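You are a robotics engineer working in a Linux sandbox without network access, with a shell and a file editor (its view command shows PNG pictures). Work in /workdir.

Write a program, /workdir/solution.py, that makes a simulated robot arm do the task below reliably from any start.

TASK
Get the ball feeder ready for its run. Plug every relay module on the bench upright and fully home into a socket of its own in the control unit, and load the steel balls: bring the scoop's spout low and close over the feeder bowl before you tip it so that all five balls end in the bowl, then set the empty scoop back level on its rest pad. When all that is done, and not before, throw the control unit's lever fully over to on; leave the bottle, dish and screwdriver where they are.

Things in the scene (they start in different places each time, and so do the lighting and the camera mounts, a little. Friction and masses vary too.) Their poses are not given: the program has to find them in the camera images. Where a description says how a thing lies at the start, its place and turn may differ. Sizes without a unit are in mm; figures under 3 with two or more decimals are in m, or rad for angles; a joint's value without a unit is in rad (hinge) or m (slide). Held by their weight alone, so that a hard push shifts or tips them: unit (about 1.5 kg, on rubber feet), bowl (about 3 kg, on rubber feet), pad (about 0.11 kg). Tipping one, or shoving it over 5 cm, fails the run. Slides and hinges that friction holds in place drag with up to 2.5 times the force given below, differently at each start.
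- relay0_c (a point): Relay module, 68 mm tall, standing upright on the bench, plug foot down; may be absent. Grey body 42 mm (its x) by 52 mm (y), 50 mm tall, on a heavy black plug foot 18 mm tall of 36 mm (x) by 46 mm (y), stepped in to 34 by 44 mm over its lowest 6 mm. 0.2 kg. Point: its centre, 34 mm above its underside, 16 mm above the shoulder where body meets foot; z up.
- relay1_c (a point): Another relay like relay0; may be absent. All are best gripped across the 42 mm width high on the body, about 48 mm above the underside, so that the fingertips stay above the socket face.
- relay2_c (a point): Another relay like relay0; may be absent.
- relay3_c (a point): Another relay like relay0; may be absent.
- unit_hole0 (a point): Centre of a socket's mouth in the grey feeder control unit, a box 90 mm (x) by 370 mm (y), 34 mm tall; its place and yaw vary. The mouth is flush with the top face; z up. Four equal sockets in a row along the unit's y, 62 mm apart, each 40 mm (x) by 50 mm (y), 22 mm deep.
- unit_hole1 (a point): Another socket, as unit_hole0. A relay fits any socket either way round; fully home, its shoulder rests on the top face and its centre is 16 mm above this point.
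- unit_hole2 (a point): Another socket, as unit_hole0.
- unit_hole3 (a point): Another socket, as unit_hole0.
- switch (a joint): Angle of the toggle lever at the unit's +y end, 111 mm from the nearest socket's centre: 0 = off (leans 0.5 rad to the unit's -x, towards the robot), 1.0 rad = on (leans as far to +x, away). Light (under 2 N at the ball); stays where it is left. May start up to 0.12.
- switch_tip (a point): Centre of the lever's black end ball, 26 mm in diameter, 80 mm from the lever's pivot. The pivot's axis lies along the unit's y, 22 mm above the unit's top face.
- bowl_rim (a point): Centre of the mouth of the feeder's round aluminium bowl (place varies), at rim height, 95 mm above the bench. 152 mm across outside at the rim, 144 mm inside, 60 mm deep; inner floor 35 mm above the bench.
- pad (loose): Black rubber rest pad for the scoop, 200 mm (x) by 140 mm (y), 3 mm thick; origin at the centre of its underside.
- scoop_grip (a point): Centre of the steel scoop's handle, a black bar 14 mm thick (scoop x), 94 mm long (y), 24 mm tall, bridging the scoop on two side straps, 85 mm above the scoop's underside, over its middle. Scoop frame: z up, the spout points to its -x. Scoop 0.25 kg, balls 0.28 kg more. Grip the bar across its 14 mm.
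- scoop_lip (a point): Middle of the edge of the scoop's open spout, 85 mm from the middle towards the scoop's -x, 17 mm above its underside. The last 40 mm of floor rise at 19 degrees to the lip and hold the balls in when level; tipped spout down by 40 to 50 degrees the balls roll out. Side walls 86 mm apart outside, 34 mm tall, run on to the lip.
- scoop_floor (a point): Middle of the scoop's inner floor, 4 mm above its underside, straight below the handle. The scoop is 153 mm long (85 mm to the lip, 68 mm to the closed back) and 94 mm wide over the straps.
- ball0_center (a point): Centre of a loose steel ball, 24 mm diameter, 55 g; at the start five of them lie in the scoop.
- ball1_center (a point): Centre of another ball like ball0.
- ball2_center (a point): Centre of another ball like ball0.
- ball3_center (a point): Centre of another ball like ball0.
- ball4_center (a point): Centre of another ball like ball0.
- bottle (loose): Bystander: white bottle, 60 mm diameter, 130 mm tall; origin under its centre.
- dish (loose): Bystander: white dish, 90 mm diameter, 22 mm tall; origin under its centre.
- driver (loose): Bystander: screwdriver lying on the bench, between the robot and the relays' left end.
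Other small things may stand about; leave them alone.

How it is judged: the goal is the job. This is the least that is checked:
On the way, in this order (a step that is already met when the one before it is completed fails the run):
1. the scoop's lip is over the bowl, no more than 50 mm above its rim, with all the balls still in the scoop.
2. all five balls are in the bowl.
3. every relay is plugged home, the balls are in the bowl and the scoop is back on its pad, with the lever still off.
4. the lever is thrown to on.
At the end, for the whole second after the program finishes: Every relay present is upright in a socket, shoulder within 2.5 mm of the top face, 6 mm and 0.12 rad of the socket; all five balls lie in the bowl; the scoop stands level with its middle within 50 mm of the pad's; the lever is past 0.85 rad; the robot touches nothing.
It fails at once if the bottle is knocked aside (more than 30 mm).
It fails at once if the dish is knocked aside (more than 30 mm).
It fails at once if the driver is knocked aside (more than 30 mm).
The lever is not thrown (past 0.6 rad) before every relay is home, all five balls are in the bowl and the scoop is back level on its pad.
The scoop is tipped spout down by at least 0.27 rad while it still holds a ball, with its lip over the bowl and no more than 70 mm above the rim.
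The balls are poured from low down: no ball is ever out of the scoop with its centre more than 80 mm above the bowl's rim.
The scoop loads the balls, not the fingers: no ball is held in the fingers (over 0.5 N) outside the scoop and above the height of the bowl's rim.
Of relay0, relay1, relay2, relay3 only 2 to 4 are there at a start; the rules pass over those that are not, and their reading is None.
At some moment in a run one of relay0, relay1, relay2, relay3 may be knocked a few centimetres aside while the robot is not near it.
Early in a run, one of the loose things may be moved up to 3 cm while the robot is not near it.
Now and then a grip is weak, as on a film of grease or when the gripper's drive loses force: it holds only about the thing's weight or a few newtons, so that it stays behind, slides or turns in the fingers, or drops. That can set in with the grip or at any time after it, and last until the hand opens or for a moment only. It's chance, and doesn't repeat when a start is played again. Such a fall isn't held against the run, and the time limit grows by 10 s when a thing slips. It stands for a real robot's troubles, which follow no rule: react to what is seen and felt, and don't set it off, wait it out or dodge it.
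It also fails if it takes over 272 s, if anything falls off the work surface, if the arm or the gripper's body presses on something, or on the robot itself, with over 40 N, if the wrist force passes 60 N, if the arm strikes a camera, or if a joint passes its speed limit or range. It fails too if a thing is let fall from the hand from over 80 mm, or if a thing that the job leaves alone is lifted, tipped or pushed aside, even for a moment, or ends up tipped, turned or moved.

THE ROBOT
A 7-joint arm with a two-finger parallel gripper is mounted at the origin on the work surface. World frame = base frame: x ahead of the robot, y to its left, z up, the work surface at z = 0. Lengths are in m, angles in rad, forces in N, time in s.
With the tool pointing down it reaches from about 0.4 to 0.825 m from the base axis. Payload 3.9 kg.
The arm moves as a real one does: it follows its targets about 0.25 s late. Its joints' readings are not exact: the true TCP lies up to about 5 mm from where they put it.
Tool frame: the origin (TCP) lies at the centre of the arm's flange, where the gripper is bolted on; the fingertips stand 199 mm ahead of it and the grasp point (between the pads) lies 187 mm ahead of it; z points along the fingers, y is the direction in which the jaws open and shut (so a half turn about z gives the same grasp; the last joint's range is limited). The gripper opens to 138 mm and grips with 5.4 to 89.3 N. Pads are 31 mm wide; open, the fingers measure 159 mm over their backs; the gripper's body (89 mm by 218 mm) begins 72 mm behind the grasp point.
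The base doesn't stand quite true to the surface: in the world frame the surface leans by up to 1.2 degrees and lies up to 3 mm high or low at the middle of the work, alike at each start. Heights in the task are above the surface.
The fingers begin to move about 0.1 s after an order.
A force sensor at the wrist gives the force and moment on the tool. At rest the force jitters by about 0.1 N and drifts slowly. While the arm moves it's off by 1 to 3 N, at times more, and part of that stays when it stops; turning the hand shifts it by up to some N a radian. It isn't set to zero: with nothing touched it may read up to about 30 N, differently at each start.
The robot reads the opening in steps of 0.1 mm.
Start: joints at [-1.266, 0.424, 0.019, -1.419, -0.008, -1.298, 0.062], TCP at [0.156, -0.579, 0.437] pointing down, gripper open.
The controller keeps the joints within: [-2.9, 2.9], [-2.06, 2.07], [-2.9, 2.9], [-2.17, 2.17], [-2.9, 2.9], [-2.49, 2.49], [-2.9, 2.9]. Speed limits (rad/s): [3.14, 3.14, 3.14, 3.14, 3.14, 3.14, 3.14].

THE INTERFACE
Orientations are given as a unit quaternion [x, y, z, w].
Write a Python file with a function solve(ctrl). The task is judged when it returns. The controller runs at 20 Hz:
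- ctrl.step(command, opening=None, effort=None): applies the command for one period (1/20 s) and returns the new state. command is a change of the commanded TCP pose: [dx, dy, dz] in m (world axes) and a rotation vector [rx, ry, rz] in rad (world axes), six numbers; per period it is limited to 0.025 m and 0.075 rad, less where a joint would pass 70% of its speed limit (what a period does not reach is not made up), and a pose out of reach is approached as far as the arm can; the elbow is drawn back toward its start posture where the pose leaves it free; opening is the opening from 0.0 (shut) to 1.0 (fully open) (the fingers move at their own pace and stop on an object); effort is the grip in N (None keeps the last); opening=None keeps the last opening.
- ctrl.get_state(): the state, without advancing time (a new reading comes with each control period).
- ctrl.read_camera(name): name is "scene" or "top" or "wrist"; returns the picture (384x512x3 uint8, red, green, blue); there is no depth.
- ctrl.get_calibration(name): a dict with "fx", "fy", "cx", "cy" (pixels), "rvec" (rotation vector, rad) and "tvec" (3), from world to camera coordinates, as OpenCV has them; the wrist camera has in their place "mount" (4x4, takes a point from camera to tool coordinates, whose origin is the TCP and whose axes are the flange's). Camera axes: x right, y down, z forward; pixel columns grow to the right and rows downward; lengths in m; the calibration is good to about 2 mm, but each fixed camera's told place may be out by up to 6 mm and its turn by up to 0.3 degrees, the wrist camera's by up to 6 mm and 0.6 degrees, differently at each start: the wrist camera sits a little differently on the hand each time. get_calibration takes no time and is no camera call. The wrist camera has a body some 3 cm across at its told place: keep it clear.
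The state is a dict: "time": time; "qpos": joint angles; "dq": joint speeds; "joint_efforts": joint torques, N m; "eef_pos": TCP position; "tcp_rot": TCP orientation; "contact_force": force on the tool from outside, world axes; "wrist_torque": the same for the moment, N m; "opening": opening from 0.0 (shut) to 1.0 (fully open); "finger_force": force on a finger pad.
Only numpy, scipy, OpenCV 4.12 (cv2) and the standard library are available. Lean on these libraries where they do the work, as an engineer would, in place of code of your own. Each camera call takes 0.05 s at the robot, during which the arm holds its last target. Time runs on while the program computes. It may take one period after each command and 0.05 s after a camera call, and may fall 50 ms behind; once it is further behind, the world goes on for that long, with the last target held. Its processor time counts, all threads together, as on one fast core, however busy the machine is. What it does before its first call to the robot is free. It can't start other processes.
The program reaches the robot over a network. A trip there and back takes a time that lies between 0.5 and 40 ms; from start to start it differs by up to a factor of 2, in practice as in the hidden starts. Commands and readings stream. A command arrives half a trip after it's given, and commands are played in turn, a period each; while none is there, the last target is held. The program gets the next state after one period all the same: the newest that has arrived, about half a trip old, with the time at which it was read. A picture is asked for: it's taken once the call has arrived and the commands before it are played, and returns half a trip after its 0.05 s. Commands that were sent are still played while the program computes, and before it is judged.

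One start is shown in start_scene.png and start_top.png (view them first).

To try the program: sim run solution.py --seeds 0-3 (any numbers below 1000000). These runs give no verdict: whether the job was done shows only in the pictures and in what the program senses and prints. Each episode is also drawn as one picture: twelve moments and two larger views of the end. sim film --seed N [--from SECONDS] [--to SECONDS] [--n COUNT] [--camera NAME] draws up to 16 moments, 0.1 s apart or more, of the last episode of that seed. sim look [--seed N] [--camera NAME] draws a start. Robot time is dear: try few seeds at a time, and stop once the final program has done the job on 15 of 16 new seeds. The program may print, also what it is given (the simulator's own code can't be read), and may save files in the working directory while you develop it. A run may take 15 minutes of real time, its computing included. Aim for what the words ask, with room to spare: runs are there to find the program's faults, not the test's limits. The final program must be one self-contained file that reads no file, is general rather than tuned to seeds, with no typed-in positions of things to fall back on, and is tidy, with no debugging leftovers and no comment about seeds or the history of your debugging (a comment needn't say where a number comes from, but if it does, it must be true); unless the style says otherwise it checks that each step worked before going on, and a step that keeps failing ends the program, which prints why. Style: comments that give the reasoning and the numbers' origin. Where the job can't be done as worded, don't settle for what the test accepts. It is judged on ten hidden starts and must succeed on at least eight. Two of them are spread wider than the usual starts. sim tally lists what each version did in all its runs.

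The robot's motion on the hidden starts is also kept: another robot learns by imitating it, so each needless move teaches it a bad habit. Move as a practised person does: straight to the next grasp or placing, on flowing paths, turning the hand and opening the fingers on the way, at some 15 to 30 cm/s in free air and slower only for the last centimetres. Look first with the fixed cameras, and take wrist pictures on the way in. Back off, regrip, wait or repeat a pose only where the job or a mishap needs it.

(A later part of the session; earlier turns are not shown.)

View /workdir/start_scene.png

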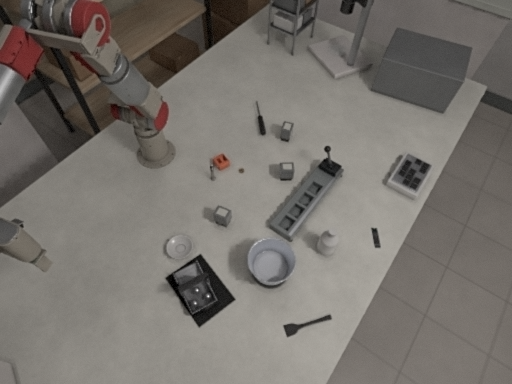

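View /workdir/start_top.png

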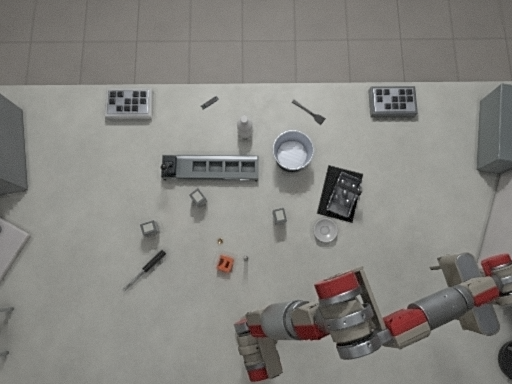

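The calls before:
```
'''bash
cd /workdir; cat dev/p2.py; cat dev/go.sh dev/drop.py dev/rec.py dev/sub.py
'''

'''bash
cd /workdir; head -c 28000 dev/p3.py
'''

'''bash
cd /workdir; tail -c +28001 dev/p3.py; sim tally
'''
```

```text


# ---------------------------------------------------------------- the arm

PERIOD = 0.05
GRASP = 0.187        # flange to grasp point
TIP = 0.012          # grasp point to fingertips
FULL_OPENING = 0.138
SPEED = 0.26         # m/s in free air
TURN_SPEED = 1.25    # rad/s; the controller allows 1.5
RAMP = 0.45          # s to full speed; sharper starts set the base joint hunting by several mm
WRIST_RANGE = 2.68   # rad of the last joint's 2.9, leaving room for the elbow's swing
PICTURE_AGE = 0.045  # s from a picture to the reading after it, measured on things at rest
BUMP = 20.0          # N, a third of the wrist's limit and well over what any step presses with

# The hand's coordinates: the grasp point, the yaw of the hand pointing down, then its roll about its own
# x and its lean about the jaws' axis.
X, Y, Z, YAW, ROLL, LEAN = range(6)
# The controller's target begins at the stated start posture, some 6 mm from where the readings begin.
START = np.array([0.156, -0.5796, 0.2505, -1.3085, 0, 0])


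def hand_pose(q):
    """The flange's pose for these hand coordinates."""
    T = np.eye(4)
    T[:3, :3] = Rotation.from_euler("ZXY", [q[YAW], np.pi + q[ROLL], q[LEAN]]).as_matrix()
    T[:3, 3] = q[:3] - GRASP * T[:3, 2]
    return T


def hand_coordinates(T, near_yaw):
    """The inverse of hand_pose, with the yaw counted on from near_yaw."""
    yaw, roll, lean = Rotation.from_matrix(T[:3, :3] * [1, -1, -1]).as_euler("ZXY")
    return np.r_[T[:3, 3] + GRASP * T[:3, 2], near_yaw + wrap(yaw - near_yaw), roll, -lean]


def upright(point, yaw):
    return np.r_[point, yaw, 0, 0]


def raised(q, rise):
    return q + [0, 0, rise, 0, 0, 0]


def duration(change, speed=SPEED, ramp=RAMP):
    cruise = max(np.linalg.norm(change[:3]) / speed, np.linalg.norm(change[3:]) / TURN_SPEED)
    return max(cruise + ramp if cruise > ramp else 2 * np.sqrt(cruise * ramp), 0.5)


class Stroke:
    """A change of the hand's coordinates that speeds up and slows down smoothly. The arm plays the sum of
    its strokes, so overlapping ones round off corners and a correction needs no stop."""

    def __init__(self, change, seconds, ramp=RAMP, path=None):
        self.change, self.seconds, self.start = np.array(change, float), seconds, 0.0
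        self.path = path or (lambda share: share * self.change)
        self.times = np.linspace(0, seconds, 61)
        middles = (self.times[1:] + self.times[:-1]) / 2
        rising = np.minimum(middles, seconds - middles) / min(ramp, seconds / 2)
        speed = np.sin(np.pi / 2 * np.minimum(rising, 1)) ** 2
        self.shares = np.r_[0, np.cumsum(speed)] / speed.sum()

    @property
    def end(self):
        return self.start + self.seconds

    def at(self, time):
        return self.path(np.interp(time - self.start, self.times, self.shares))

    def reaches(self, share):
        """The time from its start until the stroke has done this share."""
        return np.interp(share, self.shares, self.times)


class Arm:
    """Plays strokes, and watches for a lost grip and for bumps while it does."""

    def __init__(self, ctrl):
        self.ctrl = ctrl
        self.strokes, self.clock = [], 0.0
        self.opening, self.effort = FULL_OPENING, None
        self.holding = None  # the width of the thing in the jaws
        self.guarded_from = 0.0
        self.history = []    # (time, hand coordinates, force) over the last second
        self.q = START
        self.sense(ctrl.get_state())
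        self.command = self.base = START if np.linalg.norm(self.q - START) < 0.03 else self.q

    def sense(self, state):
        self.state = state
        T = pose(state["eef_pos"])
        T[:3, :3] = Rotation.from_quat(state["tcp_rot"]).as_matrix()
        self.q = hand_coordinates(T, self.q[YAW])
        self.gap = state["opening"] * FULL_OPENING
        self.force = np.array(state["contact_force"])
        if not self.history or state["time"] > self.history[-1][0]:
            self.history = self.history[-19:] + [(state["time"], self.q, self.force)]

    def pose_at(self, time):
        times, qs, _ = zip(*self.history)
        return hand_pose(np.array([np.interp(time, times, column) for column in zip(*qs)]))

    def usual_force(self, periods):
        """The sensor is not zeroed, so a contact is a change from what it has just been reading."""
        return np.median([force for _, _, force in self.history[-periods:]], axis=0)

    @property
    def weak(self):
        """A sound grip reads within a newton of what was asked for."""
        return bool(self.holding) and self.state["finger_force"] < 0.7 * self.effort

    @property
    def goal(self):
        return self.base + sum(s.change for s in self.strokes)

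    @property
    def remaining(self):
        return max([s.end - self.clock for s in self.strokes], default=0.0)

    def add(self, stroke, delay=0.0):
        stroke.start = self.clock + max(delay, 0.0)
        self.strokes.append(stroke)
        return stroke

    def move(self, goal, speed=SPEED, delay=0.0, ramp=RAMP):
        change = goal - self.goal
        return self.add(Stroke(change, duration(change, speed, ramp), ramp), delay)

    def hop(self, goal, clear, speed=SPEED, ramp=RAMP, slack=0.003, delay=0.0):
        """Up, across and down in one arch. Below the height `clear` the grasp point keeps within `slack`
        of straight above its start or its goal."""
        start = self.goal
        top = max(start[Z], goal[Z], clear + 0.015)
        up = self.move(raised(start, top - start[Z]), speed, ramp=ramp)
        across, down = (Stroke(change, duration(change, speed, ramp), ramp)
                        for change in ((goal - start) * [1, 1, 0, 1, 1, 1], raised(np.zeros(6), goal[Z] - top)))
        # A turn of the hand sweeps the fingers' corners, some 40 mm off its axis.
        sweep = np.linalg.norm(across.change[:2]) + 0.04 * np.linalg.norm(across.change[3:])
        share = slack / max(sweep, slack)
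        wait = delay
        if start[Z] < clear:
            wait = up.reaches((clear - start[Z]) / (top - start[Z])) - across.reaches(share)
        self.add(across, wait)
        wait = across.end - down.seconds
        if goal[Z] < clear:
            wait = across.start + across.reaches(1 - share) - down.reaches((top - clear) / (top - goal[Z]))
        self.add(down, max(wait, up.end) - self.clock if top > goal[Z] else 0.0)

    def halt(self, at):
        """Drop the plan and hold the hand at these coordinates."""
        self.strokes, self.base = [], at

    def step(self):
        self.clock += PERIOD
        self.base = self.base + sum(s.change for s in self.strokes if s.end <= self.clock)
        self.strokes = [s for s in self.strokes if s.end > self.clock]
        change = self.base + sum(s.at(self.clock) for s in self.strokes) - self.command
        # What the controller cuts off is lost, so stay inside its limits and make up the rest later.
        change /= max(1, np.linalg.norm(change[:3]) / 0.02, np.linalg.norm(change[3:]) / 0.072)
        old, new = hand_pose(self.command), hand_pose(self.command + change)
        self.command = self.command + change
        rotation = Rotation.from_matrix(new[:3, :3] @ old[:3, :3].T).as_rotvec()
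        self.sense(self.ctrl.step(np.r_[new[:3, 3] - old[:3, 3], rotation],
                                  opening=self.opening / FULL_OPENING, effort=self.effort))
        if self.holding and self.gap < self.holding - 0.006:
            self.holding = None
            self.halt(self.command)
            raise Mishap("it slipped out of the fingers")
        push = self.force - self.usual_force(20)
        if np.linalg.norm(push) > BUMP and self.clock > self.guarded_from:
            self.guarded_from = self.clock + 1.0
            self.halt(self.q + np.r_[0.005 * push / np.linalg.norm(push), 0, 0, 0])
            raise Mishap("the hand ran into something")

    def run(self, until=None, linger=0.0):
        """Play the strokes and `linger` seconds more, or until the condition holds; says whether it did."""
        end = self.clock + self.remaining + linger
        while not (until and until()):
            if self.clock >= end - 1e-6:
                return False
            self.step()
        return True

    def arrive(self, near):
        """Play on until the hand, which lags its command, is this near the goal."""
        self.run(lambda: np.linalg.norm((self.q - self.goal)[:3]) < near, 1.0)

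    def over(self, goal, near):
        """Whether the hand has kept this near the vertical through the goal for the last three readings.
        Its turns count by how far they move a point 30 to 50 mm away."""
        return all(np.linalg.norm((q - goal) * [1, 1, 0, 0.03, 0.05, 0.05]) < near for _, q, _ in self.history[-3:])

    def line_up(self, goal, near, speed):
        """Come down to `goal`, just above a tight place, and return as soon as the hand is in line with
        it: normally while it is still on its way down, so that the next stroke joins on."""
        self.move(np.r_[goal[:2], self.goal[Z], goal[3:]], 0.08)
        self.move(goal, speed)
        if not self.run(lambda: self.remaining < 0.35 and self.over(goal, near), 2.0):
            # A standing error means that the controller's target is not where it is thought to be.
            self.command = self.command + (self.q - goal) * [1, 1, 0, 1, 1, 1]
            if not self.run(lambda: self.over(goal, 1.5 * near), 2.5):
                raise Mishap("the arm does not reach its target")

    def feel_down(self, goal, speed, rest, touch, gate=None):
        """Go slowly down to the goal, but stop where the upward force exceeds `rest` by `touch`. With
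        gate = (z, near), wait at that height, for 3 s at most, if the hand is not that well in line.
        Returns the force at the end, less `rest`."""
        self.move(np.r_[goal[:2], self.goal[Z], goal[3:]], 0.05)
        down = self.move(goal, speed, ramp=0.3)
        deadline = self.clock + 3.0
        while gate and self.clock < deadline and self.force[2] - rest[2] < touch:
            if self.command[Z] < gate[0]:
                if self.over(goal, gate[1]):
                    break
                down.start += PERIOD
            self.step()
        touched = self.run(lambda: self.force[2] - rest[2] > touch, 0.4)
        met = self.force - rest
        if touched:
            # The target has run ahead of the hand: call it back before the force builds up.
            self.halt(np.r_[goal[:2], self.q[Z] + 0.001, goal[3:]])
            self.guarded_from = self.clock + 0.5
            self.step()
        return met

    def grip(self, width, effort):
        """Shut the jaws on a thing of this width and watch it from then on."""
        before, self.opening, self.effort = self.opening, 0.0, effort
        self.run(lambda: self.state["finger_force"] > 0.8 * effort or self.gap < width - 0.006, 0.7)
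        if abs(self.gap - width) > 0.004:
            self.opening = before
            raise Mishap(f"the jaws shut to {self.gap / MM:.0f} mm instead of {width / MM:.0f}")
        self.holding = width

    def release(self, opening):
        free = min(self.gap + 0.008, opening - 0.002)
        self.holding, self.opening = None, opening
        self.run(lambda: self.gap > free, 1.0)
#!/bin/bash
cd /workdir; cat dev/p1.py dev/p2.py dev/p3.py > solution.py
one(){ s=$1; (cat solution.py $X dev/rec.py; echo "SEED=$s") > dev/run_$s.py; sim run dev/run_$s.py --seeds $s > data/o_$s.txt 2>&1; rm dev/run_$s.py; }
n=0; for s in "$@"; do one $s & n=$((n+1)); [ $((n%3)) = 0 ] && wait; done; wait
for s in "$@"; do grep -E "${G:-.}" data/o_$s.txt; done; true


_solve0 = solve
def solve(ctrl):
    st=dict(n=0,shut=False,t=0,force=0); plan=dict(DROPS[SEED])
    class W:
        def get_state(s): return ctrl.get_state()
        def get_calibration(s, n): return ctrl.get_calibration(n)
        def read_camera(s,n): return ctrl.read_camera(n)
        def step(s,c,opening=None,effort=None):
            x=ctrl.get_state()
            if opening==0 and x['finger_force']>30 and x['opening']>.05 and not st['shut']: st['n']+=1;st['t']=x['time'];st['shut']=True
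            if opening>0: st['shut']=False
            if st['shut'] and st['n'] in plan and x['time']>st['t']+plan[st['n']]:
                plan.pop(st['n']);st['force']=7;st['o']=x['opening']+.03;print('INDUCED DROP at %.2f'%x['time'],x['eef_pos'].round(3))
            if st['force']: st['force']-=1;opening=st['o']
            return ctrl.step(c,opening=opening,effort=effort)
    _solve0(W())


_solve = solve
def solve(ctrl):
    import pickle, traceback, os
    log = []; pics = []
    class W:
        def get_state(s): return ctrl.get_state()
        def get_calibration(s, n): return ctrl.get_calibration(n)
        def step(s, c, opening=None, effort=None):
            r = ctrl.step(c, opening=opening, effort=effort); log.append((np.array(c), opening, effort, r)); return r
        def read_camera(s, n):
            a = ctrl.get_state(); im = ctrl.read_camera(n); pics.append((n, im, a, ctrl.get_state())); return im
    fits = []
    global fit
    f0 = fit
    def fit(view, outline, guess, sigma, *a, **k):
        r = f0(view, outline, guess, sigma, *a, **k)
        fits.append(dict(pic=len(pics)-1, name=next((n for n, v in globals().items() if v is outline), None), P=view.P, eye=view.eye, open=np.packbits(view.open), guess=guess, T=r[0], support=r[1], hand=getattr(view,'hand',None), outline=(outline.points,outline.along,outline.across,outline.kind), sigma=sigma, args=a))
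        return r
    try: _solve(W())
    except Exception: traceback.print_exc(); print(traceback.format_exc())
    finally:
        fit = f0
        pickle.dump(dict(log=log, pics=pics, fits=fits, cal={n: ctrl.get_calibration(n) for n in ('top', 'scene', 'wrist')}), open('/workdir/data/r_%s.pkl' % SEED, 'wb'))
def sub(f,a,b):
    f='/workdir/dev/'+f;s=open(f).read();assert s.count(a)==1,(f,s.count(a),a);open(f,'w').write(s.replace(a,b))
def between(f,a,b,new):
    f='/workdir/dev/'+f;s=open(f).read();i=s.index(a);j=s.index(b,i);open(f,'w').write(s[:i]+new+s[j:])
```

```text


# ---------------------------------------------------------------- the job

TRIES = 5
RELAY_TOP = 0.068
RELAY_GRIP = 0.054  # up from the foot; at a socket the gripper's body then clears the 130 mm bottle by 12 mm
HIGH_GRIP = 0.070   # beside the lever: the body, 72 mm higher, then passes over the knob
SEATED = 0.016      # a plugged relay's underside above the bench
BAR_GRIP = 0.080    # 5 mm under the handle's middle, so that the pads cover all of it
HANDLE_TOP = 0.097
PAD_TOP = 0.003
RIM = 0.095
CAMERA_FIELD = 0.06  # along the hand's x, the middle of what the camera sees clear of the fingers
POUR = 0.84         # rad: 48 degrees
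GRIP_FORCE = {"relay": 45, "scoop": 70}  # N; the handle has to resist the tipped load's moment too


def gripping(T, height, near_yaw):
    """The hand square above a thing, its jaws along the thing's x, the grasp point `height` up its z."""
    hand = T @ hand_pose(upright((0, 0, height), np.pi / 2))
    if abs(wrap(yaw_of(hand) - near_yaw)) > np.pi / 2:
        hand = hand @ pose(yaw=np.pi)
    return hand_coordinates(hand, near_yaw)


def facing_camera(T, hand_yaw):
    """Of a relay's two equal poses, the one whose +y side faces the wrist camera."""
    return T if np.sin(hand_yaw - yaw_of(T)) > 0 else T @ pose(yaw=np.pi)


def azimuth_of(T):
    return np.arctan2(T[1, 3], T[0, 3])


def hand_yaws(T):
    """The yaws at which the jaws lie along a thing's x and the last joint is well inside its range. That
    joint reads about 0.09 rad when the hand's x points away from the base."""
    yaws = yaw_of(T) + np.pi / 2 + np.pi * np.arange(-3, 3)
    return yaws[abs(azimuth_of(T) - yaws + 0.09) < WRIST_RANGE]


def nearest(values, to):
    return values[np.argmin(abs(values - to))]


def share_along(point, a, b):
    """How far along the way from a to b it comes nearest to the point."""
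    return np.clip((point - a) @ (b - a) / ((b - a) @ (b - a) + 1e-9), 0, 1)


def distance_to_path(point, a, b):
    return np.linalg.norm(point - a - share_along(point, a, b) * (b - a))


class Job:
    def __init__(self, ctrl):
        self.ctrl = ctrl
        self.calibration = {name: ctrl.get_calibration(name) for name in ("top", "scene", "wrist")}
        self.bench = Bench()
        self.pad, self.scoop, self.bowl, self.unit, self.loose = self.survey()
        self.mount = self.measure_mount()
        self.arm = Arm(ctrl)
        self.held = None        # the pose in the tool frame of the thing in the jaws
        self.lifted = False     # whether it has left its place
        self.put_at = None      # the hand's coordinates for setting down a toppled relay
        self.astray = None      # where a thing was last known to be that now has to be looked for
        self.clear = 0.0        # the grasp point must rise to here before the hand moves sideways
        self.poured = False
        self.balls = []         # those seen in the bowl
        self.plugged = set()    # sockets
        self.confirmed = set()  # those of them that have been looked at again from close by
        self.unit_seen = False  # by the wrist camera
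        self.spot = None        # where the last relay stood on the bench: a place known to be free

    def say(self, *a):  # DEV
        print("%.2f" % self.ctrl.get_state()["time"], *[np.round(np.array(x, float), 4) if not isinstance(x, str) else x for x in a])  # DEV
    # DEV
    def run(self):
        self.retry("Loading the balls", self.load_balls)
        for _ in range(4 + 2 * TRIES):
            if self.loose or self.astray is not None:
                self.retry("Plugging a relay", self.plug_next)
            elif self.all_plugged():
                return self.retry("Throwing the lever", self.throw_lever)
        raise Failure("the relays do not stay in their sockets")

    def retry(self, name, step):
        """Do a step; after a mishap note what became of the held thing, back off and take the step up again."""
        arm = self.arm
        for _ in range(TRIES):
            try:
                return step()
            except Mishap as mishap:
                print(f"{name}: {mishap}.")
                if self.held is not None and not arm.holding:
                    self.astray, self.held = hand_pose(arm.q) @ self.held, None
                    self.put_at = None
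                    arm.opening = 0.066
                self.clear = max(self.clear, min(arm.q[Z] + 0.04, 0.16))
        raise Failure(f"{name} went wrong {TRIES} times")

    # ------------------------------------------------------------ looking

    def fixed_views(self):
        views = []
        for name in ("top", "scene"):
            calibration = self.calibration[name]
            camera = np.linalg.inv(pose(calibration["tvec"]) @ turn(calibration["rvec"]))
            views.append(View(self.ctrl.read_camera(name), calibration, camera))
        return views

    def survey(self):
        """Find the things, to a centimetre or so, anywhere within the arm's reach in front of it. The least
        scores lie between those of the things and those of the best false matches in practice pictures."""
        views = self.fixed_views()

        def search(outline, yaws, cell, frame=pose((0.55, -0.03, 0)), half=(0.32, 0.62)):
            top, scene = (Search(view, outline, frame, half, yaws, cell) for view in views)
            return top.blend(scene, 0.015)

        def locate(name, outline, least, *where):
            T, score = search(outline, *where).best()
            self.say(name, score)  # DEV
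            if score < least:
                raise Failure(f"the fixed cameras do not show the {name}")
            return fit(views[0], outline, T, [4, 4, 0, 0, 0, 0.05], (2, 1.5))[0]

        pad = locate("pad", PAD, 0.7, fan(90, 7.5)[1:], 0.006)
        unit = locate("control unit", UNIT, 0.55, fan(45, 3), 0.005)
        bowl = locate("bowl", BOWL, 0.25, [0], 0.003)
        scoop = locate("scoop", SCOOP, 0.3, fan(68, 4), 0.0025, pose((*pad[:2, 3], PAD_TOP)), 0.06)
        relays = []
        for T, score in search(RELAY, fan(90, 15)[1:], 0.003).peaks(24):
            # The scoop's glints and the sockets can pass for a label.
            on_pad = (abs(within(pad, T[:3, 3])[:2]) < [0.12, 0.09]).all()
            on_unit = (abs(within(unit, T[:3, 3])[:2] - [0, 0.052]) < [0.055, 0.195]).all()
            if on_pad or on_unit or apart(T, bowl) < 0.09 or np.hypot(*T[:2, 3]) > 0.83:
                continue
            self.say("cand", score, T[:2, 3]) if score > 0.45 else None  # DEV
            if score > 0.57 and len(relays) < 4:
                relays.append(fit(views[0], RELAY, T, [3, 3, 0, 0, 0, 0.15], (1.5, 1.5))[0])
        if len(relays) < 2:
            raise Failure("the fixed cameras show fewer than two relays")
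        self.say("survey", *[np.r_[T[:2, 3], yaw_of(T)] for T in [pad, scoop, bowl, unit] + relays])  # DEV
        return pad, scoop, bowl, unit, relays

    def measure_mount(self):
        """Correct the wrist camera's told mount (out by up to 6 mm and 0.6 degrees) by the open fingers."""
        calibration = self.calibration["wrist"]
        told = np.array(calibration["mount"])
        view = View(self.ctrl.read_camera("wrist"), calibration, told)
        seen, support = fit(view, HAND, pose(), [3, 3, 3, 0.005, 0.005, 0.005], (32, 14, 8, 4, 2, 2, 1.5), told[:3, 3])
        self.say("mount", support)  # DEV
        if support < 0.7:
            raise Failure("the wrist camera does not show the fingers clearly")
        return np.linalg.inv(seen) @ told

    def look(self):
        """A wrist picture with the hand masked out. It may be taken on the move."""
        arm = self.arm
        picture = self.ctrl.read_camera("wrist")
        arm.sense(self.ctrl.get_state())
        hand = arm.pose_at(arm.state["time"] - PICTURE_AGE)
        view = View(picture, self.calibration["wrist"], hand @ self.mount)
        view.hand = hand
        half = arm.gap / 2 / MM
        # The body, the fingers and their carriages, as measured in the pictures.
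        view.hide(hand, ((-60, -130, 50), (27.5, 130, 96)))
        for side in (-1, 1):
            view.hide(hand, ((-16, side * (half - 1), 95), (16, side * (half + 13), 200)))
            view.hide(hand, ((-22, side * half, 95), (22, side * (half + 55), 117)))
        return view

    def look_over(self, T, height, opening, aside=0.0):
        """Bring the camera to a stop over a place, the hand turned by `aside`, and take a picture."""
        arm = self.arm
        yaw = np.clip(arm.goal[YAW] + aside, azimuth_of(T) - 2.3, azimuth_of(T) + 2.3)
        place = T[:2, 3] - CAMERA_FIELD * np.array([np.cos(yaw), np.sin(yaw)])
        place *= np.clip(np.linalg.norm(place), 0.4, 0.78) / np.linalg.norm(place)
        arm.hop(upright((*place, height), yaw), max(self.clear, 0.16))
        arm.run(lambda: arm.q[Z] > self.clear)
        arm.opening = opening
        arm.arrive(0.015)
        return self.look()

    def pass_on(self, error):
        """The fixed cameras err alike for things near each other, so correct those not yet seen from close
        by what the wrist camera found. A larger error than theirs means that the one thing was moved."""
        if np.linalg.norm(error[:2]) < 0.016:
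            shift = pose((*error[:2], 0))
            self.loose = [shift @ T for T in self.loose]
            if not self.unit_seen:
                self.unit = shift @ self.unit
            if not self.poured:
                self.bowl = shift @ self.bowl

    def check_hold(self, view, outline, least, pixels, lean=0.0):
        """Follow the held thing. The pads fix its x and its turns about y and z, but in a weak grip it can
        slide along y and z and swing about x. A shift of less than `pixels` is taken for the fit's noise."""
        believed = view.hand @ self.held
        T, support = fit(view, outline, believed, [1, 3, 3, lean, 0, 0.01])
        if support < least:
            guess, _ = best_of(
                Search(view, outline, believed @ pose((0, 0, -sunk)) @ turn((swing, 0, 0), (0, 0, 0.06)),
                       (0.001, 0.025), [0], 0.0012).best()
                for sunk in np.arange(-0.008, 0.033, 0.008) for swing in fan(36, 12))
            slid, better = fit(view, outline, guess, [1, 3, 5, 0.1, 0, 0.01])
            self.say("slid in hand", within(believed, slid[:3, 3]), support, better)  # DEV
            T = slid if better > max(least, support + 0.15) else believed
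        if abs(view.project(apply(T, outline.points)) - view.project(apply(believed, outline.points))).max() > pixels:
            self.held = np.linalg.inv(view.hand) @ T
            self.say("held", self.held[:3, 3], self.held[0, 2], support)  # DEV

    # ------------------------------------------------------------ taking hold

    def take_hold(self, T, grip, width, effort):
        """From just above a thing, finish the way to the grip and shut the jaws on it."""
        arm = self.arm
        arm.move(grip, 0.12)
        arm.arrive(0.004)
        arm.grip(width, effort)
        self.held = np.linalg.inv(hand_pose(np.r_[arm.q[:3], grip[3:]])) @ T
        self.held[:3, 3] -= [0, self.held[1, 3], 0]  # the jaws have centred it
        self.lifted = False

    def lift_off(self, *hop, **how):
        """Set off on a hop with the held thing. If the grip is felt to go weak while the thing is still at
        its place, leave it there and grip afresh."""
        arm = self.arm
        place, width = arm.goal, arm.holding
        for _ in range(TRIES):
            arm.hop(*hop, **how)
            arm.run(lambda: self.lifted or arm.weak or arm.q[Z] > place[Z] + 0.02)
            if self.lifted or not arm.weak:
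                self.lifted = True
                return
            print("The grip went weak: gripping afresh.")
            arm.halt(place)
            arm.run(linger=0.3)
            arm.arrive(0.002)
            arm.release(width + 0.012)
            arm.grip(width, arm.effort)
        raise Failure("the grip stays weak")

    def placing(self, T, near_yaw):
        """The hand's coordinates that put the held thing at T."""
        return hand_coordinates(T @ np.linalg.inv(self.held), near_yaw)

    def set_down(self, goal, beyond, opening):
        """From above the goal, lower the held thing until it is felt to stand, at most `beyond` the goal,
        and let go. Returns its pose."""
        arm = self.arm
        arm.line_up(raised(goal, 0.012), 0.01, 0.12)
        arm.run(lambda: arm.remaining < 0.1)
        met = arm.feel_down(raised(goal, -beyond), 0.03, arm.usual_force(5), 3.5)
        self.say("set", (arm.q - goal)[:3], met)  # DEV
        T, self.held = hand_pose(arm.q) @ self.held, None
        arm.release(opening)
        return T

    # ------------------------------------------------------------ the balls

    def load_balls(self):
        if self.astray is not None:
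            self.find_scoop()
        if self.held is None:
            self.take_scoop()
        if not self.poured:
            self.pour()
        self.rest_scoop()
        self.pass_bowl()
        for aside in (0.0, 0.8):
            if len(self.balls) < 5:
                self.count_balls(self.look_over(self.bowl, 0.17, 0.11, aside))
        if len(self.balls) < 5:
            view = self.look_over(self.scoop, 0.16, 0.11)
            if not self.spot_balls(view, apply(self.scoop, [0, 0, 0.016]), 0.06):
                raise Failure(f"only {len(self.balls)} balls are in the bowl, and none is left in the scoop")
            self.poured, self.balls = False, []
            raise Mishap("a ball stayed in the scoop")

    def take_scoop(self):
        arm = self.arm
        level = self.bench.carries(self.scoop)
        rough = self.bench.lay(self.scoop, PAD_TOP) if level else self.scoop
        # With the camera on the scoop's +y side the pour keeps the last joint near the middle of its range.
        yaw = nearest(hand_yaws(rough), yaw_of(rough) + np.pi / 2)
        arm.opening = 0.06
        arm.hop(gripping(rough, 0.165, yaw), max(self.clear, 0.14))
        arm.run()
        view = self.look()
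        guess, _ = Search(view, SCOOP, rough, 0.045, fan(16, 4), 0.002).best()
        tilt = 0 if level else 0.1
        scoop, support = fit(view, SCOOP, guess, [4, 4, 8, tilt, tilt, 0.05])
        self.say("scoop", scoop[:3, 3] - rough[:3, 3], support)  # DEV
        if support < 0.45:
            self.astray = rough
            raise Mishap("the scoop is not where it was")
        if level and len(self.bench.rows) == 3:
            self.bench.note(scoop @ pose((0, 0, -PAD_TOP)))
            self.pass_on(scoop[:3, 3] - rough[:3, 3])
        self.scoop = scoop
        arm.line_up(gripping(scoop, HANDLE_TOP + TIP + 0.012, yaw), 0.008, 0.15)
        self.take_hold(scoop, gripping(scoop, BAR_GRIP, yaw), 0.014, GRIP_FORCE["scoop"])

    def carry_height(self):
        """The grasp point's least height for the scoop to pass over the bowl's rim, allowing for its tilt."""
        hang = self.held[2, 3] - GRASP
        return self.bench.level(self.bowl) + RIM + 0.006 + hang + 0.05 * abs(np.sin(self.arm.goal[ROLL]))

    def pour(self):
        arm = self.arm
        self.bowl = self.bench.lay(self.bowl)
        # The scoop lies across the line from the base to the bowl, so tipping it needs no more reach and no
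        # less. It stays on the pad's side of the bowl unless it had to be gripped the other way round.
        side = np.sign(self.held[0, 1])
        heading = azimuth_of(self.bowl) + (-np.pi / 2 if side > 0 else 1.8)

        def pouring(share):
            """The scoop turns about its lip, which sinks from 38 to 10 mm above the rim as the underside
            swings clear. The lip is 18 mm short of the middle, since the balls leave it with some speed."""
            lip = pose(self.bowl[:3, 3] + [0, 0, RIM + 0.038 - 0.028 * share], heading) @ pose((0.018, 0, 0))
            scoop = lip @ turn((0, -POUR * share, 0)) @ pose((0.085, 0, -0.017))
            return self.placing(scoop, heading + side * np.pi / 2)

        # Gently, for only the 13 mm rise to the lip holds the balls in.
        self.lift_off(pouring(0), self.carry_height(), speed=0.2, ramp=0.6, slack=0.01)
        self.check_hold(self.look(), SCOOP, 0.4, 8)
        arm.move(pouring(0), 0.1)
        if arm.run(lambda: arm.weak):
            arm.halt(arm.command)
            self.rest_scoop()
            raise Mishap("the grip went weak, so the scoop was put back")
        view = self.look()
        self.check_hold(view, SCOOP, 0.4, 8)
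        view.hide(view.hand @ self.held, SCOOP_BOX)
        guess, _ = Search(view, BOWL, self.bowl, 0.04, [0], 0.002).best()
        bowl, support = fit(view, BOWL, guess, [3, 3, 2, 0, 0, 0], (4, 2, 2))
        self.say("bowl", bowl[:3, 3] - self.bowl[:3, 3], support)  # DEV
        if support < 0.3:
            raise Mishap("the wrist camera does not show the bowl under the spout")
        self.bowl = bowl
        level, tipped = pouring(0), pouring(1)
        arm.move(level, 0.08)
        arm.run(lambda: arm.over(level, 0.015), 1.0)
        arm.add(Stroke(tipped - level, 2.1, path=lambda share: pouring(share) - level))
        arm.run(linger=0.6)  # the arm's lag, and time for the last ball to roll out
        self.poured = True
        arm.add(Stroke(level - tipped, 1.4, path=lambda share: pouring(1 - share) - tipped))
        arm.run(lambda: arm.remaining < 0.35)

    def spot_balls(self, view, middle, half):
        """The balls that lie up to `half` from a point at the height of their centres."""
        balls = []
        for T, score in Search(view, BALL, view.facing(middle), half, [0], 0.001).peaks(6, 0.018):
            ray = T[:3, 3] - view.eye
            ball = view.eye + ray * (middle[2] - view.eye[2]) / ray[2]
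            self.say("   ball", score, np.linalg.norm(ball - middle)) if "BALLS" in globals() else None  # DEV
            if score > 0.42 and np.linalg.norm(ball - middle) < half:
                balls.append(ball)
        return balls

    def count_balls(self, view):
        """No one picture need show them all: they lie still, so each is known again by its place."""
        for ball in self.spot_balls(view, apply(self.bowl, [0, 0, 0.047]), 0.055):
            if all(np.linalg.norm(ball - known) > 0.017 for known in self.balls):
                self.balls.append(ball)
        self.say("balls", len(self.balls))  # DEV

    def pass_bowl(self):
        """Count the balls in passing. The way to the first relay is bent just enough to bring the camera
        within 30 mm of over the bowl, from where the wall hides none of them."""
        arm = self.arm
        start, hover = arm.goal, self.choose_relay()[1]
        share = share_along(self.bowl[:2, 3], start[:2], hover[:2])
        via = start + share * (hover - start)
        over = self.bowl[:2, 3] - CAMERA_FIELD * np.array([np.cos(via[YAW]), np.sin(via[YAW])])
        off = via[:2] - over
        clear = max(self.clear, self.headroom(via, hover, 0.05) + TIP + 0.008)
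        via[:3] = np.r_[over + off * min(1, 0.03 / (np.linalg.norm(off) + 1e-9)), clear + 0.015]
        arm.hop(via, self.clear)
        passing = arm.clock + arm.remaining
        arm.hop(hover, clear, delay=arm.remaining - RAMP)
        arm.run(lambda: arm.clock > passing + 0.05)
        self.count_balls(self.look())

    def rest_scoop(self):
        arm = self.arm
        self.pad = self.bench.lay(self.pad)
        yaw = nearest(hand_yaws(self.pad), yaw_of(self.pad) + np.sign(self.held[0, 1]) * np.pi / 2)

        def resting():
            # A half turn is all the same to the pad.
            pad = self.pad if np.sin(yaw - yaw_of(self.pad)) * self.held[0, 1] > 0 else self.pad @ pose(yaw=np.pi)
            return self.placing(pad @ pose((0, 0, PAD_TOP)), yaw)

        arm.hop(raised(resting(), 0.06), self.carry_height(), slack=0.02)
        arm.run(lambda: arm.remaining < 0.2)
        view = self.look()
        self.check_hold(view, SCOOP, 0.4, 8)
        view.hide(view.hand @ self.held, SCOOP_BOX)
        guess, _ = Search(view, PAD, self.pad, 0.045, fan(12, 4), 0.003).best()
        pad, support = fit(view, PAD, guess, [4, 4, 0, 0, 0, 0.05])
        self.say("pad", pad[:3, 3] - self.pad[:3, 3], support)  # DEV
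        if support > 0.5:
            self.pad = pad
        self.scoop = self.set_down(resting(), 0.005, 0.06)
        self.clear = self.scoop[2, 3] + HANDLE_TOP + TIP + 0.01
        if not self.bench.carries(self.scoop):
            self.astray = self.scoop
            raise Mishap("the scoop came to stand on something")

    def find_scoop(self):
        """A dropped scoop stands level, or leans on the bowl, spout up or spout down."""
        for height, aside in ((0.22, 0.0), (0.27, 0.7)):
            view = self.look_over(self.astray, height, 0.11, aside)
            flat = self.bench.lay(self.astray)
            frames = [flat] + [flat @ pose((0, 0, z)) @ turn((0, pitch, 0))
                               for pitch in fan(75, 15) for z in (0.025, 0.05, 0.075, 0.1)]
            guesses = [Search(view, SCOOP, F, 0.1, fan(60 if F is flat else 30, 6), 0.003).best() for F in frames]
            guesses.sort(key=lambda match: -match[1])
            scoop, support = best_of(fit(view, SCOOP, guess, [5, 5, 15, 0.15, 0.15, 0.1], (8, 5, 3, 2, 2))
                                     for guess, _ in guesses[:8])
            self.say("found scoop", scoop[:3, 3], tilt_of(scoop), support, guesses[0][1])  # DEV
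            if support > 0.55:
                self.scoop, self.astray = scoop, None
                return
        raise Failure("the scoop cannot be found, or lies so that it cannot be gripped")

    # ------------------------------------------------------------ the relays

    def knob(self, angle=0.0):
        """The centre of the lever's ball, 111 mm beyond the first socket."""
        return apply(self.unit, [0.08 * np.sin(angle - 0.5), 0.204, 0.056 + 0.08 * np.cos(angle - 0.5)])

    def seat(self, socket):
        return self.unit @ pose((0, SOCKET_Y[socket] * MM, SEATED))

    def headroom(self, a, b, radius):
        """The z of the tallest thing that a body of this radius may pass on the way from a to b."""
        tall = [(self.bowl[:2, 3], 0.076, RIM), (self.knob()[:2], 0.02, 0.143)]
        return self.bench.level(self.unit) + max([SEATED + RELAY_TOP] + [
            top for at, size, top in tall if distance_to_path(at, a[:2], b[:2]) < radius + size + 0.015])

    def finger_room(self, relay, half_width=0.021):
        """The free width beside a relay's gripped faces, on the tighter side."""
        ring = circle(1, 0, EITHER, 48)[2]
        body = Outline(*rectangle(21, 26, 0, EITHER)).points
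        others = [T for T in self.loose if apart(T, relay) > 0.03] + [self.seat(s) for s in self.plugged]
        points = np.vstack([self.bowl[:3, 3] + 0.076 * ring, self.knob() + 0.013 * ring]
                           + [apply(T, body) for T in others])
        x, y, _ = abs(within(pose(relay[:3, 3], yaw_of(relay)), points)).T
        return x[y < 0.02].min(initial=1.0) - half_width

    def choose_socket(self, start):
        """The quickest (cost, socket, hand yaw). The row is filled from its ends, and by choice with the
        camera over free sockets, where it has the most edges to go by."""
        free = [s for s in range(4) if s not in self.plugged]
        options = []
        for socket in (free[0], free[-1]):
            for yaw in hand_yaws(self.seat(socket)):
                ahead = socket - np.sign(np.sin(yaw - yaw_of(self.unit)))
                seconds = duration((gripping(self.seat(socket), 0, yaw) - start) * [1, 1, 0, 1, 0, 0])
                options.append((seconds + 2 * (ahead in self.plugged) + 0.5 * (ahead < 0), socket, yaw))
        return min(options)

    def expected(self, relay):
        return self.bench.lay(relay) if self.bench.carries(relay) else relay

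    def choose_relay(self):
        """The quickest relay, working towards the lever, and the hand's coordinates for a look from above it.
        One that is hemmed in waits for its neighbours to go; one that is perched on the unit goes first."""
        options = []
        for i, relay in enumerate(self.loose):
            rank = 4 * relay[1, 3] + 10 * (self.finger_room(relay) < 0.021) + 20 * self.bench.carries(relay)
            for yaw in hand_yaws(relay):
                hover = gripping(self.expected(relay), 0.125, yaw)
                seconds = duration((hover - self.arm.goal) * [1, 1, 0, 1, 0, 0]) + self.choose_socket(hover)[0]
                options.append((rank + seconds, i, hover))
        return min(options, key=lambda option: option[0])[1:]

    def plug_next(self):
        if self.astray is not None:
            self.find_relay()
        if self.put_at is not None:
            return self.put_back()
        if self.held is None and self.loose:
            self.take_relay()
        if self.held is not None:
            self.plug()

    def sight_relays(self, view, rough, tilt):
        """The relays seen around `rough`, by their places in the list of loose ones. The search reaches
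        well beyond the few centimetres that a relay may have been knocked."""
        seen = []
        for guess, score in Search(view, RELAY, rough, 0.09, fan(90, 15)[1:], 0.0025).peaks(3):
            if score > 0.45:
                T, support = fit(view, RELAY, guess, [3, 3, 6, tilt, tilt, 0.15], (5, 3, 2), (0, 0, RELAY_TOP))
                self.say("  cand", T[:3, 3] - rough[:3, 3], score, support)  # DEV
                if support > 0.65 and all(apart(T, self.seat(s)) > 0.035 for s in self.plugged):
                    seen.append(T)
        if not seen:
            return {}
        pairs = zip(*linear_sum_assignment([[apart(a, b) ** 2 for b in seen] for a in self.loose]))
        return {i: seen[j] for i, j in pairs if apart(self.loose[i], seen[j]) < 0.1}

    def take_relay(self):
        arm = self.arm
        i, hover = self.choose_relay()
        level, rough = self.bench.carries(self.loose[i]), self.expected(self.loose[i])
        if not np.allclose(arm.goal, hover):
            arm.hop(hover, max(self.clear, self.headroom(arm.goal, hover, 0.05) + TIP + 0.008))
        arm.run(lambda: arm.q[Z] > self.clear)
        arm.opening = 0.066
        arm.run(linger=0.1)
        found = self.sight_relays(self.look(), rough, 0 if level else 0.05)
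        if i not in found:
            self.astray = self.loose.pop(i)
            raise Mishap("the relay is not where it was")
        relay = found[i]
        if level:
            self.pass_on(relay[:3, 3] - rough[:3, 3])
            self.bench.note(relay)
            self.spot = relay = self.bench.square(relay)
        self.loose = [found.get(k, T) for k, T in enumerate(self.loose)]
        yaw = nearest(hand_yaws(relay), hover[YAW])
        grip = gripping(relay, RELAY_GRIP, yaw)
        if level and (abs(within(hand_pose(grip), self.knob())[:2]) < [0.08, 0.13]).all():
            grip = gripping(relay, HIGH_GRIP, yaw)
        # A finger is 13 mm thick; what room is left over is shared between its two sides.
        slack = np.clip((self.finger_room(relay) - 0.013) / 2, 0.003, 0.012)
        arm.opening = 0.042 + 2 * slack
        self.say("relay", relay[:3, 3] - rough[:3, 3], "slack", slack, "grip", grip[Z] - relay[2, 3])  # DEV
        arm.line_up(gripping(relay, RELAY_TOP + TIP + 0.008, yaw), max(slack / 2, 0.002), 0.15)
        self.take_hold(facing_camera(relay, yaw), grip, 0.042, GRIP_FORCE["relay"])
        self.loose.pop(i)

    def sight_unit(self, view):
        for socket in self.plugged:
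            view.hide(self.seat(socket), RELAY_BOX)
        doubt, reaches = [3, 3, 3, 0, 0, 0.015], (5, 3, 2, 2)
        unit, support = fit(view, UNIT, self.unit, doubt, reaches) if self.unit_seen else (None, 0)
        if support < 0.65:
            guess, _ = Search(view, UNIT, self.bench.lay(self.unit), 0.04, fan(4, 2), 0.002).best()
            unit, support = fit(view
```

```text
, UNIT, guess, doubt, reaches)
        self.say("unit", unit[:3, 3] - self.unit[:3, 3], yaw_of(unit) - yaw_of(self.unit), support, "z", unit[2, 3])  # DEV
        if support < 0.5:
            raise Mishap("the wrist camera does not show the control unit")
        if not self.unit_seen:
            self.bench.note(unit)
            unit, self.unit_seen = self.bench.square(unit), True
        self.unit = unit

    def plug(self):
        arm = self.arm
        if not self.unit_seen:
            self.unit = self.bench.lay(self.unit)
        _, socket, yaw = self.choose_socket(arm.goal)

        def above(height):
            """The relay this far above home. Its foot meets the socket's mouth at 18 mm."""
            return self.placing(facing_camera(self.seat(socket), yaw) @ pose((0, 0, height)), yaw)

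        def aim():
            view = self.look()
            self.check_hold(view, LABEL, 0.6, 3)
            view.hide(view.hand @ self.held, RELAY_BOX)
            self.sight_unit(view)

        clear = self.headroom(arm.goal, above(0), 0.036) + self.held[2, 3] - GRASP + 0.004
        self.lift_off(above(0.088), clear)
        # Here the plain bench is behind the relay's low edge; over the unit the sockets' edges confuse it.
        view = self.look()
        self.check_hold(view, held_relay(within(view.hand @ self.held, view.eye)), 0.6, 0, lean=0.01)
        arm.run(linger=0.1)
        aim()
        # Plugged neighbours reach to 68 mm and leave 10 mm between the bodies.
        arm.line_up(above(0.076), 0.007, 0.1)
        arm.move(above(0.032), 0.12)
        arm.run(lambda: arm.remaining < 0.1)
        aim()
        rest, nudge = arm.usual_force(4), np.zeros(6)
        gate = above(0.024)[Z], 0.0013  # the foot has 2 mm of play each way
        for attempt in range(6):
            met = arm.feel_down(above(-0.006) + nudge, 0.033, rest, 4.0 if gate else 7.0, gate)
            self.check_hold(self.look(), LABEL, 0.6, 3)
            left = within(self.seat(socket), (hand_pose(arm.q) @ self.held)[:3, 3])
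            self.say("home", left, met)  # DEV
            # Heights are good to about 3 mm, and a caught foot stops 12 mm short (on its step) or 18.
            if left[2] < 0.0045:
                break
            # The mouth's edge pushes a caught foot towards the middle: give way to it.
            sideways = np.linalg.norm(met[:2])
            if sideways > 0.5:
                nudge[:2] += 0.001 * met[:2] / sideways
            if attempt % 2:
                arm.move(above(0.028), 0.06)
                arm.arrive(0.003)
                aim()
                gate = above(0.024)[Z], 0.001
            else:
                arm.move(np.r_[(above(0) + nudge)[:2], arm.goal[2:]], 0.05)
                arm.run(linger=0.2)
                gate = None
        else:
            raise Mishap("the relay does not go into its socket")
        self.held = None
        self.plugged.add(socket)
        self.clear = self.seat(socket)[2, 3] + RELAY_TOP + TIP + 0.008
        arm.release(0.06)

    def find_relay(self):
        """A dropped relay may stand or lie, on the bench or on the unit, or lean in a socket's mouth."""
        for height, aside in ((0.18, 0.0), (0.25, 1.2)):
            view = self.look_over(self.astray, height, 0.11, aside)
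            known = self.loose + [self.seat(s) for s in self.plugged]
            matches = []
            shapes = [(RELAY, None, z, fan(90, 10)[1:]) for z in (0, SEATED, 0.034)]
            shapes += [(LYING[width], width, z, fan(180, 10)[1:]) for width in LYING for z in (0, 0.034)]
            for outline, width, z, yaws in shapes:
                pivot, tilt = ((0, 0, 0.04), 0.03) if width else ((0, 0, RELAY_TOP), 0.15)
                for guess, score in Search(view, outline, self.bench.lay(self.astray, z), 0.16, yaws, 0.002).peaks(5):
                    T, support = fit(view, outline, guess, [3, 3, 8, tilt, tilt, 0.1], (5, 3, 2, 2), pivot)
                    if support > 0.7 and all(apart(T, other) > 0.03 for other in known):
                        # A label is a surer sign than a plain side.
                        matches.append((support + score + (0 if width else 0.2), T, width))
                        self.say("   match", width or 0, z, T[:3, 3], tilt_of(T), score, support)  # DEV
            if matches:
                break
        else:
            raise Failure("a relay cannot be found, or lies so that it cannot be gripped")
        _, relay, width = max(matches, key=lambda match: match[0])
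        if width:
            return self.take_lying(relay, width)
        self.astray = None
        for socket in range(4):
            left = within(self.seat(socket), relay[:3, 3])
            if self.unit_seen and np.hypot(*left[:2]) < 0.008 and left[2] < 0.005 and tilt_of(relay) < 0.12:
                return self.plugged.add(socket)
        self.loose.append(relay)

    def take_lying(self, lying, width):
        """Pick up a toppled relay to stand it at the place it came from. The hand takes it leaning 30 degrees
        one way and lets go leaning 40 the other; its heavy foot rights it from the last 20. If its top points
        at the base the arm cannot lean so far in, and it is first laid down the other way round."""
        arm = self.arm
        self.astray = lying
        height = 0.094 - width
        top = wrap(yaw_of(lying) + np.pi / 2 - azimuth_of(lying))
        lean, swing = np.radians((30, 70) if abs(top) < 1.9 else (0, 0))
        yaw = azimuth_of(lying) + top if lean else nearest(hand_yaws(lying), arm.goal[YAW])
        # On the body's middle, and 5 mm high so that the pads' corners clear what the relay lies on.
        slanted = lying @ pose((0, 0.008, height / 2 + 0.005)) @ turn((-lean, 0, 0))
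        arm.hop(gripping(slanted, 0.09, yaw), max(self.clear, 0.12))
        arm.opening = width + 0.022
        arm.arrive(0.01)
        seen, support = fit(self.look(), LYING[width], lying, [3, 3, 3, 0, 0, 0.03], (8, 4, 2, 2))
        self.say("lying", within(lying, seen[:3, 3]), support, lean)  # DEV
        if support > 0.6:
            lying, slanted = seen, seen @ np.linalg.inv(lying) @ slanted
        arm.line_up(gripping(slanted, 0.05, yaw), 0.005, 0.1)
        self.take_hold(lying, gripping(slanted, 0, yaw), width, GRIP_FORCE["relay"])
        self.astray = None

        def putting(side):
            """Across the line to the base, where the arm can lean either way, resting on the foot's edge."""
            flat = self.bench.lay(pose(self.spot[:3, 3], azimuth_of(self.spot) + (side - 1) * np.pi / 2))
            if lean:
                edge = np.array([0, -0.034, 0.004])
                flat = flat @ pose([0, height / 2 - 0.004, 0] - edge) @ turn((swing, 0, 0), edge)
            q = self.placing(flat, 0.0)
            q[YAW] = azimuth_of(self.spot) + wrap(q[YAW] - azimuth_of(self.spot))
            return q

        def room(q):
            body = hand_pose(q)[:2, 3]
            return min(np.linalg.norm(body - at[:2])
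                       for at in [self.knob(), self.bowl[:3, 3]] + [T[:3, 3] for T in self.loose])

        self.put_at = max((putting(side) for side in (-1, 1)), key=room)

    def put_back(self):
        arm = self.arm
        goal = self.put_at
        self.lift_off(raised(goal, 0.06), self.headroom(arm.goal, goal, 0.1) + 0.055)
        arm.run(lambda: arm.remaining < 0.2)
        self.astray = self.set_down(goal, 0.008, arm.holding + 0.022)
        self.put_at, self.clear = None, 0.11
        arm.run(linger=0.5)  # it has to settle on its foot before the fingers leave

    def all_plugged(self):
        """On the way to the lever, check with the fixed cameras that each relay is still in its socket.
        If neither shows its label, it is looked for from close by."""
        arm = self.arm
        hover = raised(self.pushing(-0.2), 0.075)
        arm.hop(hover, max(self.clear, hover[Z] - 0.015), slack=0.02)
        arm.run(lambda: arm.q[Z] > self.clear)
        arm.opening = 0.0
        arm.run(lambda: arm.remaining < 0.15)
        views = self.fixed_views()
        for socket in self.plugged - self.confirmed:
            score = [Search(view, LABEL, self.seat(socket), 0.021, [0], 0.002).best()[1] for view in views]
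            self.say("final", socket, score)  # DEV
            if max(score) < 0.5:
                self.plugged.remove(socket)
                self.confirmed.add(socket)
                self.astray = self.seat(socket)
                return False
        return True

    # ------------------------------------------------------------ the lever

    def pushing(self, angle):
        """The shut fingers, 21 mm thick, with their back against the lever's ball. They can grip it hard
        enough to jam the lever, so they rise as the ball rolls on them, and up to 5 mm more: whatever slip is
        left then pulls the lever along, upwards before the top of its arc and downwards after."""
        yaw = nearest(hand_yaws(pose(self.knob(), yaw_of(self.unit))), self.arm.goal[YAW])
        rise = 0.013 * angle + 0.005 * np.sin(np.pi * angle) - 0.013
        return upright(self.knob(angle) - 0.0235 * self.unit[:3, 0] + [0, 0, rise], yaw)

    def lever_angle(self):
        """Only the unit's sides are in sight here, so they correct no more than its x, which is what counts."""
        view = self.look()
        unit, support = fit(view, UNIT_SIDES, self.unit, [2, 0, 0, 0, 0, 0], (4, 2, 2))
        self.say("sides", within(self.unit, unit[:3, 3]), support)  # DEV
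        if support > 0.5:
            self.unit = unit
        guess, score = best_of(Search(view, KNOB, view.facing(self.knob(angle)), 0.008, [0], 0.001).best()
                               for angle in np.linspace(0, 1, 7))
        if score < 0.4:
            raise Mishap("the wrist camera does not show the lever's ball")
        x, _, z = within(self.unit, fit(view, KNOB, guess, [2, 2, 0, 0, 0, 0], (3, 2))[0][:3, 3])
        self.say("lever", np.arctan2(x, z - 0.056) + 0.5, score)  # DEV
        return np.arctan2(x, z - 0.056) + 0.5

    def throw_lever(self):
        arm = self.arm
        if arm.goal[Z] < self.knob(0.5)[2] + TIP + 0.015:
            self.leave_lever()
        # A run-up of 0.2 rad has the hand moving along the arc by the time it meets the ball.
        first = min(self.lever_angle(), 0.9) - 0.2
        arm.line_up(raised(self.pushing(first), 0.06), 0.005, 0.1)
        arm.move(self.pushing(first), 0.15)
        arm.run(lambda: arm.remaining < 0.2)
        begin, last = arm.goal, self.pushing(0.88)
        arm.add(Stroke(last - begin, 1.5, path=lambda share: self.pushing(first + share * (0.88 - first)) - begin))
        arm.run(lambda: arm.remaining < 0.25)
        # Some 6 N at the ball would begin to tip the unit, so creep up to the stop and feel for it.
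        arm.move(self.pushing(1.01), 0.02, ramp=0.25)
        arm.run(lambda: arm.remaining < 0.3)
        rest = arm.usual_force(6)
        if arm.run(lambda: (rest - arm.force) @ self.unit[:3, 0] > 2.5, 0.4):
            arm.halt(arm.q)
        self.leave_lever()
        if self.lever_angle() < 0.92:
            raise Mishap("the lever is not fully over")

    def leave_lever(self):
        arm = self.arm
        arm.move(arm.goal - np.r_[0.012 * self.unit[:3, 0], 0, 0, 0], 0.06)
        arm.move(raised(arm.goal, 0.06), delay=0.25)
        arm.run(linger=0.2)


def solve(ctrl):
    cv2.setNumThreads(1)
    try:
        Job(ctrl).run()
        print("The feeder is ready.")
    except Failure as failure:
        print(f"Stopped: {failure}.")
versions 1-13: 37 runs
version 14, dev/run_20.py: 1 runs, on seeds 20; peak wrist force 17 N, highest fall 45 mm, largest shift of a thing to be left alone 0 mm
version 15, dev/run_14.py: 1 runs, on seeds 14; peak wrist force 38 N, highest fall 54 mm, largest shift of a thing to be left alone 0 mm
version 16, dev/run_5.py: 1 runs, on seeds 5; peak wrist force 16 N, highest fall 94 mm, largest shift of a thing to be left alone 0 mm
version 17, dev/run_6.py: 1 runs, on seeds 6; peak wrist force 24 N, highest fall 68 mm, largest shift of a thing to be left alone 0 mm
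version 18, dev/run_14.py: 1 runs, on seeds 14; peak wrist force 13 N, highest fall 48 mm, largest shift of a thing to be left alone 0 mm
version 19, dev/run_12.py: 1 runs, on seeds 12; peak wrist force 18 N, highest fall 62 mm, largest shift of a thing to be left alone 0 mm
version 20, dev/run_20.py: 1 runs, on seeds 20; peak wrist force 13 N, highest fall 48 mm, largest shift of a thing to be left alone 0 mm
version 21, dev/run_19.py: 1 runs, on seeds 19; peak wrist force 17 N, highest fall 58 mm, largest shift of a thing to be left alone 0 mm
version 22, dev/run_5.py: 1 runs, on seeds 5; peak wrist force 14 N, highest fall 91 mm, largest shift of a thing to be left alone 0 mm
version 23, dev/run_1.py: 1 runs, on seeds 1; peak wrist force 13 N, highest fall 63 mm, largest shift of a thing to be left alone 0 mm
version 24, dev/run_6.py: 1 runs, on seeds 6; peak wrist force 12 N, highest fall 62 mm, largest shift of a thing to be left alone 0 mm
version 25, dev/run_7.py: 1 runs, on seeds 7; peak wrist force 14 N, highest fall 75 mm, largest shift of a thing to be left alone 0 mm
The program as it stands hasn't run.
```

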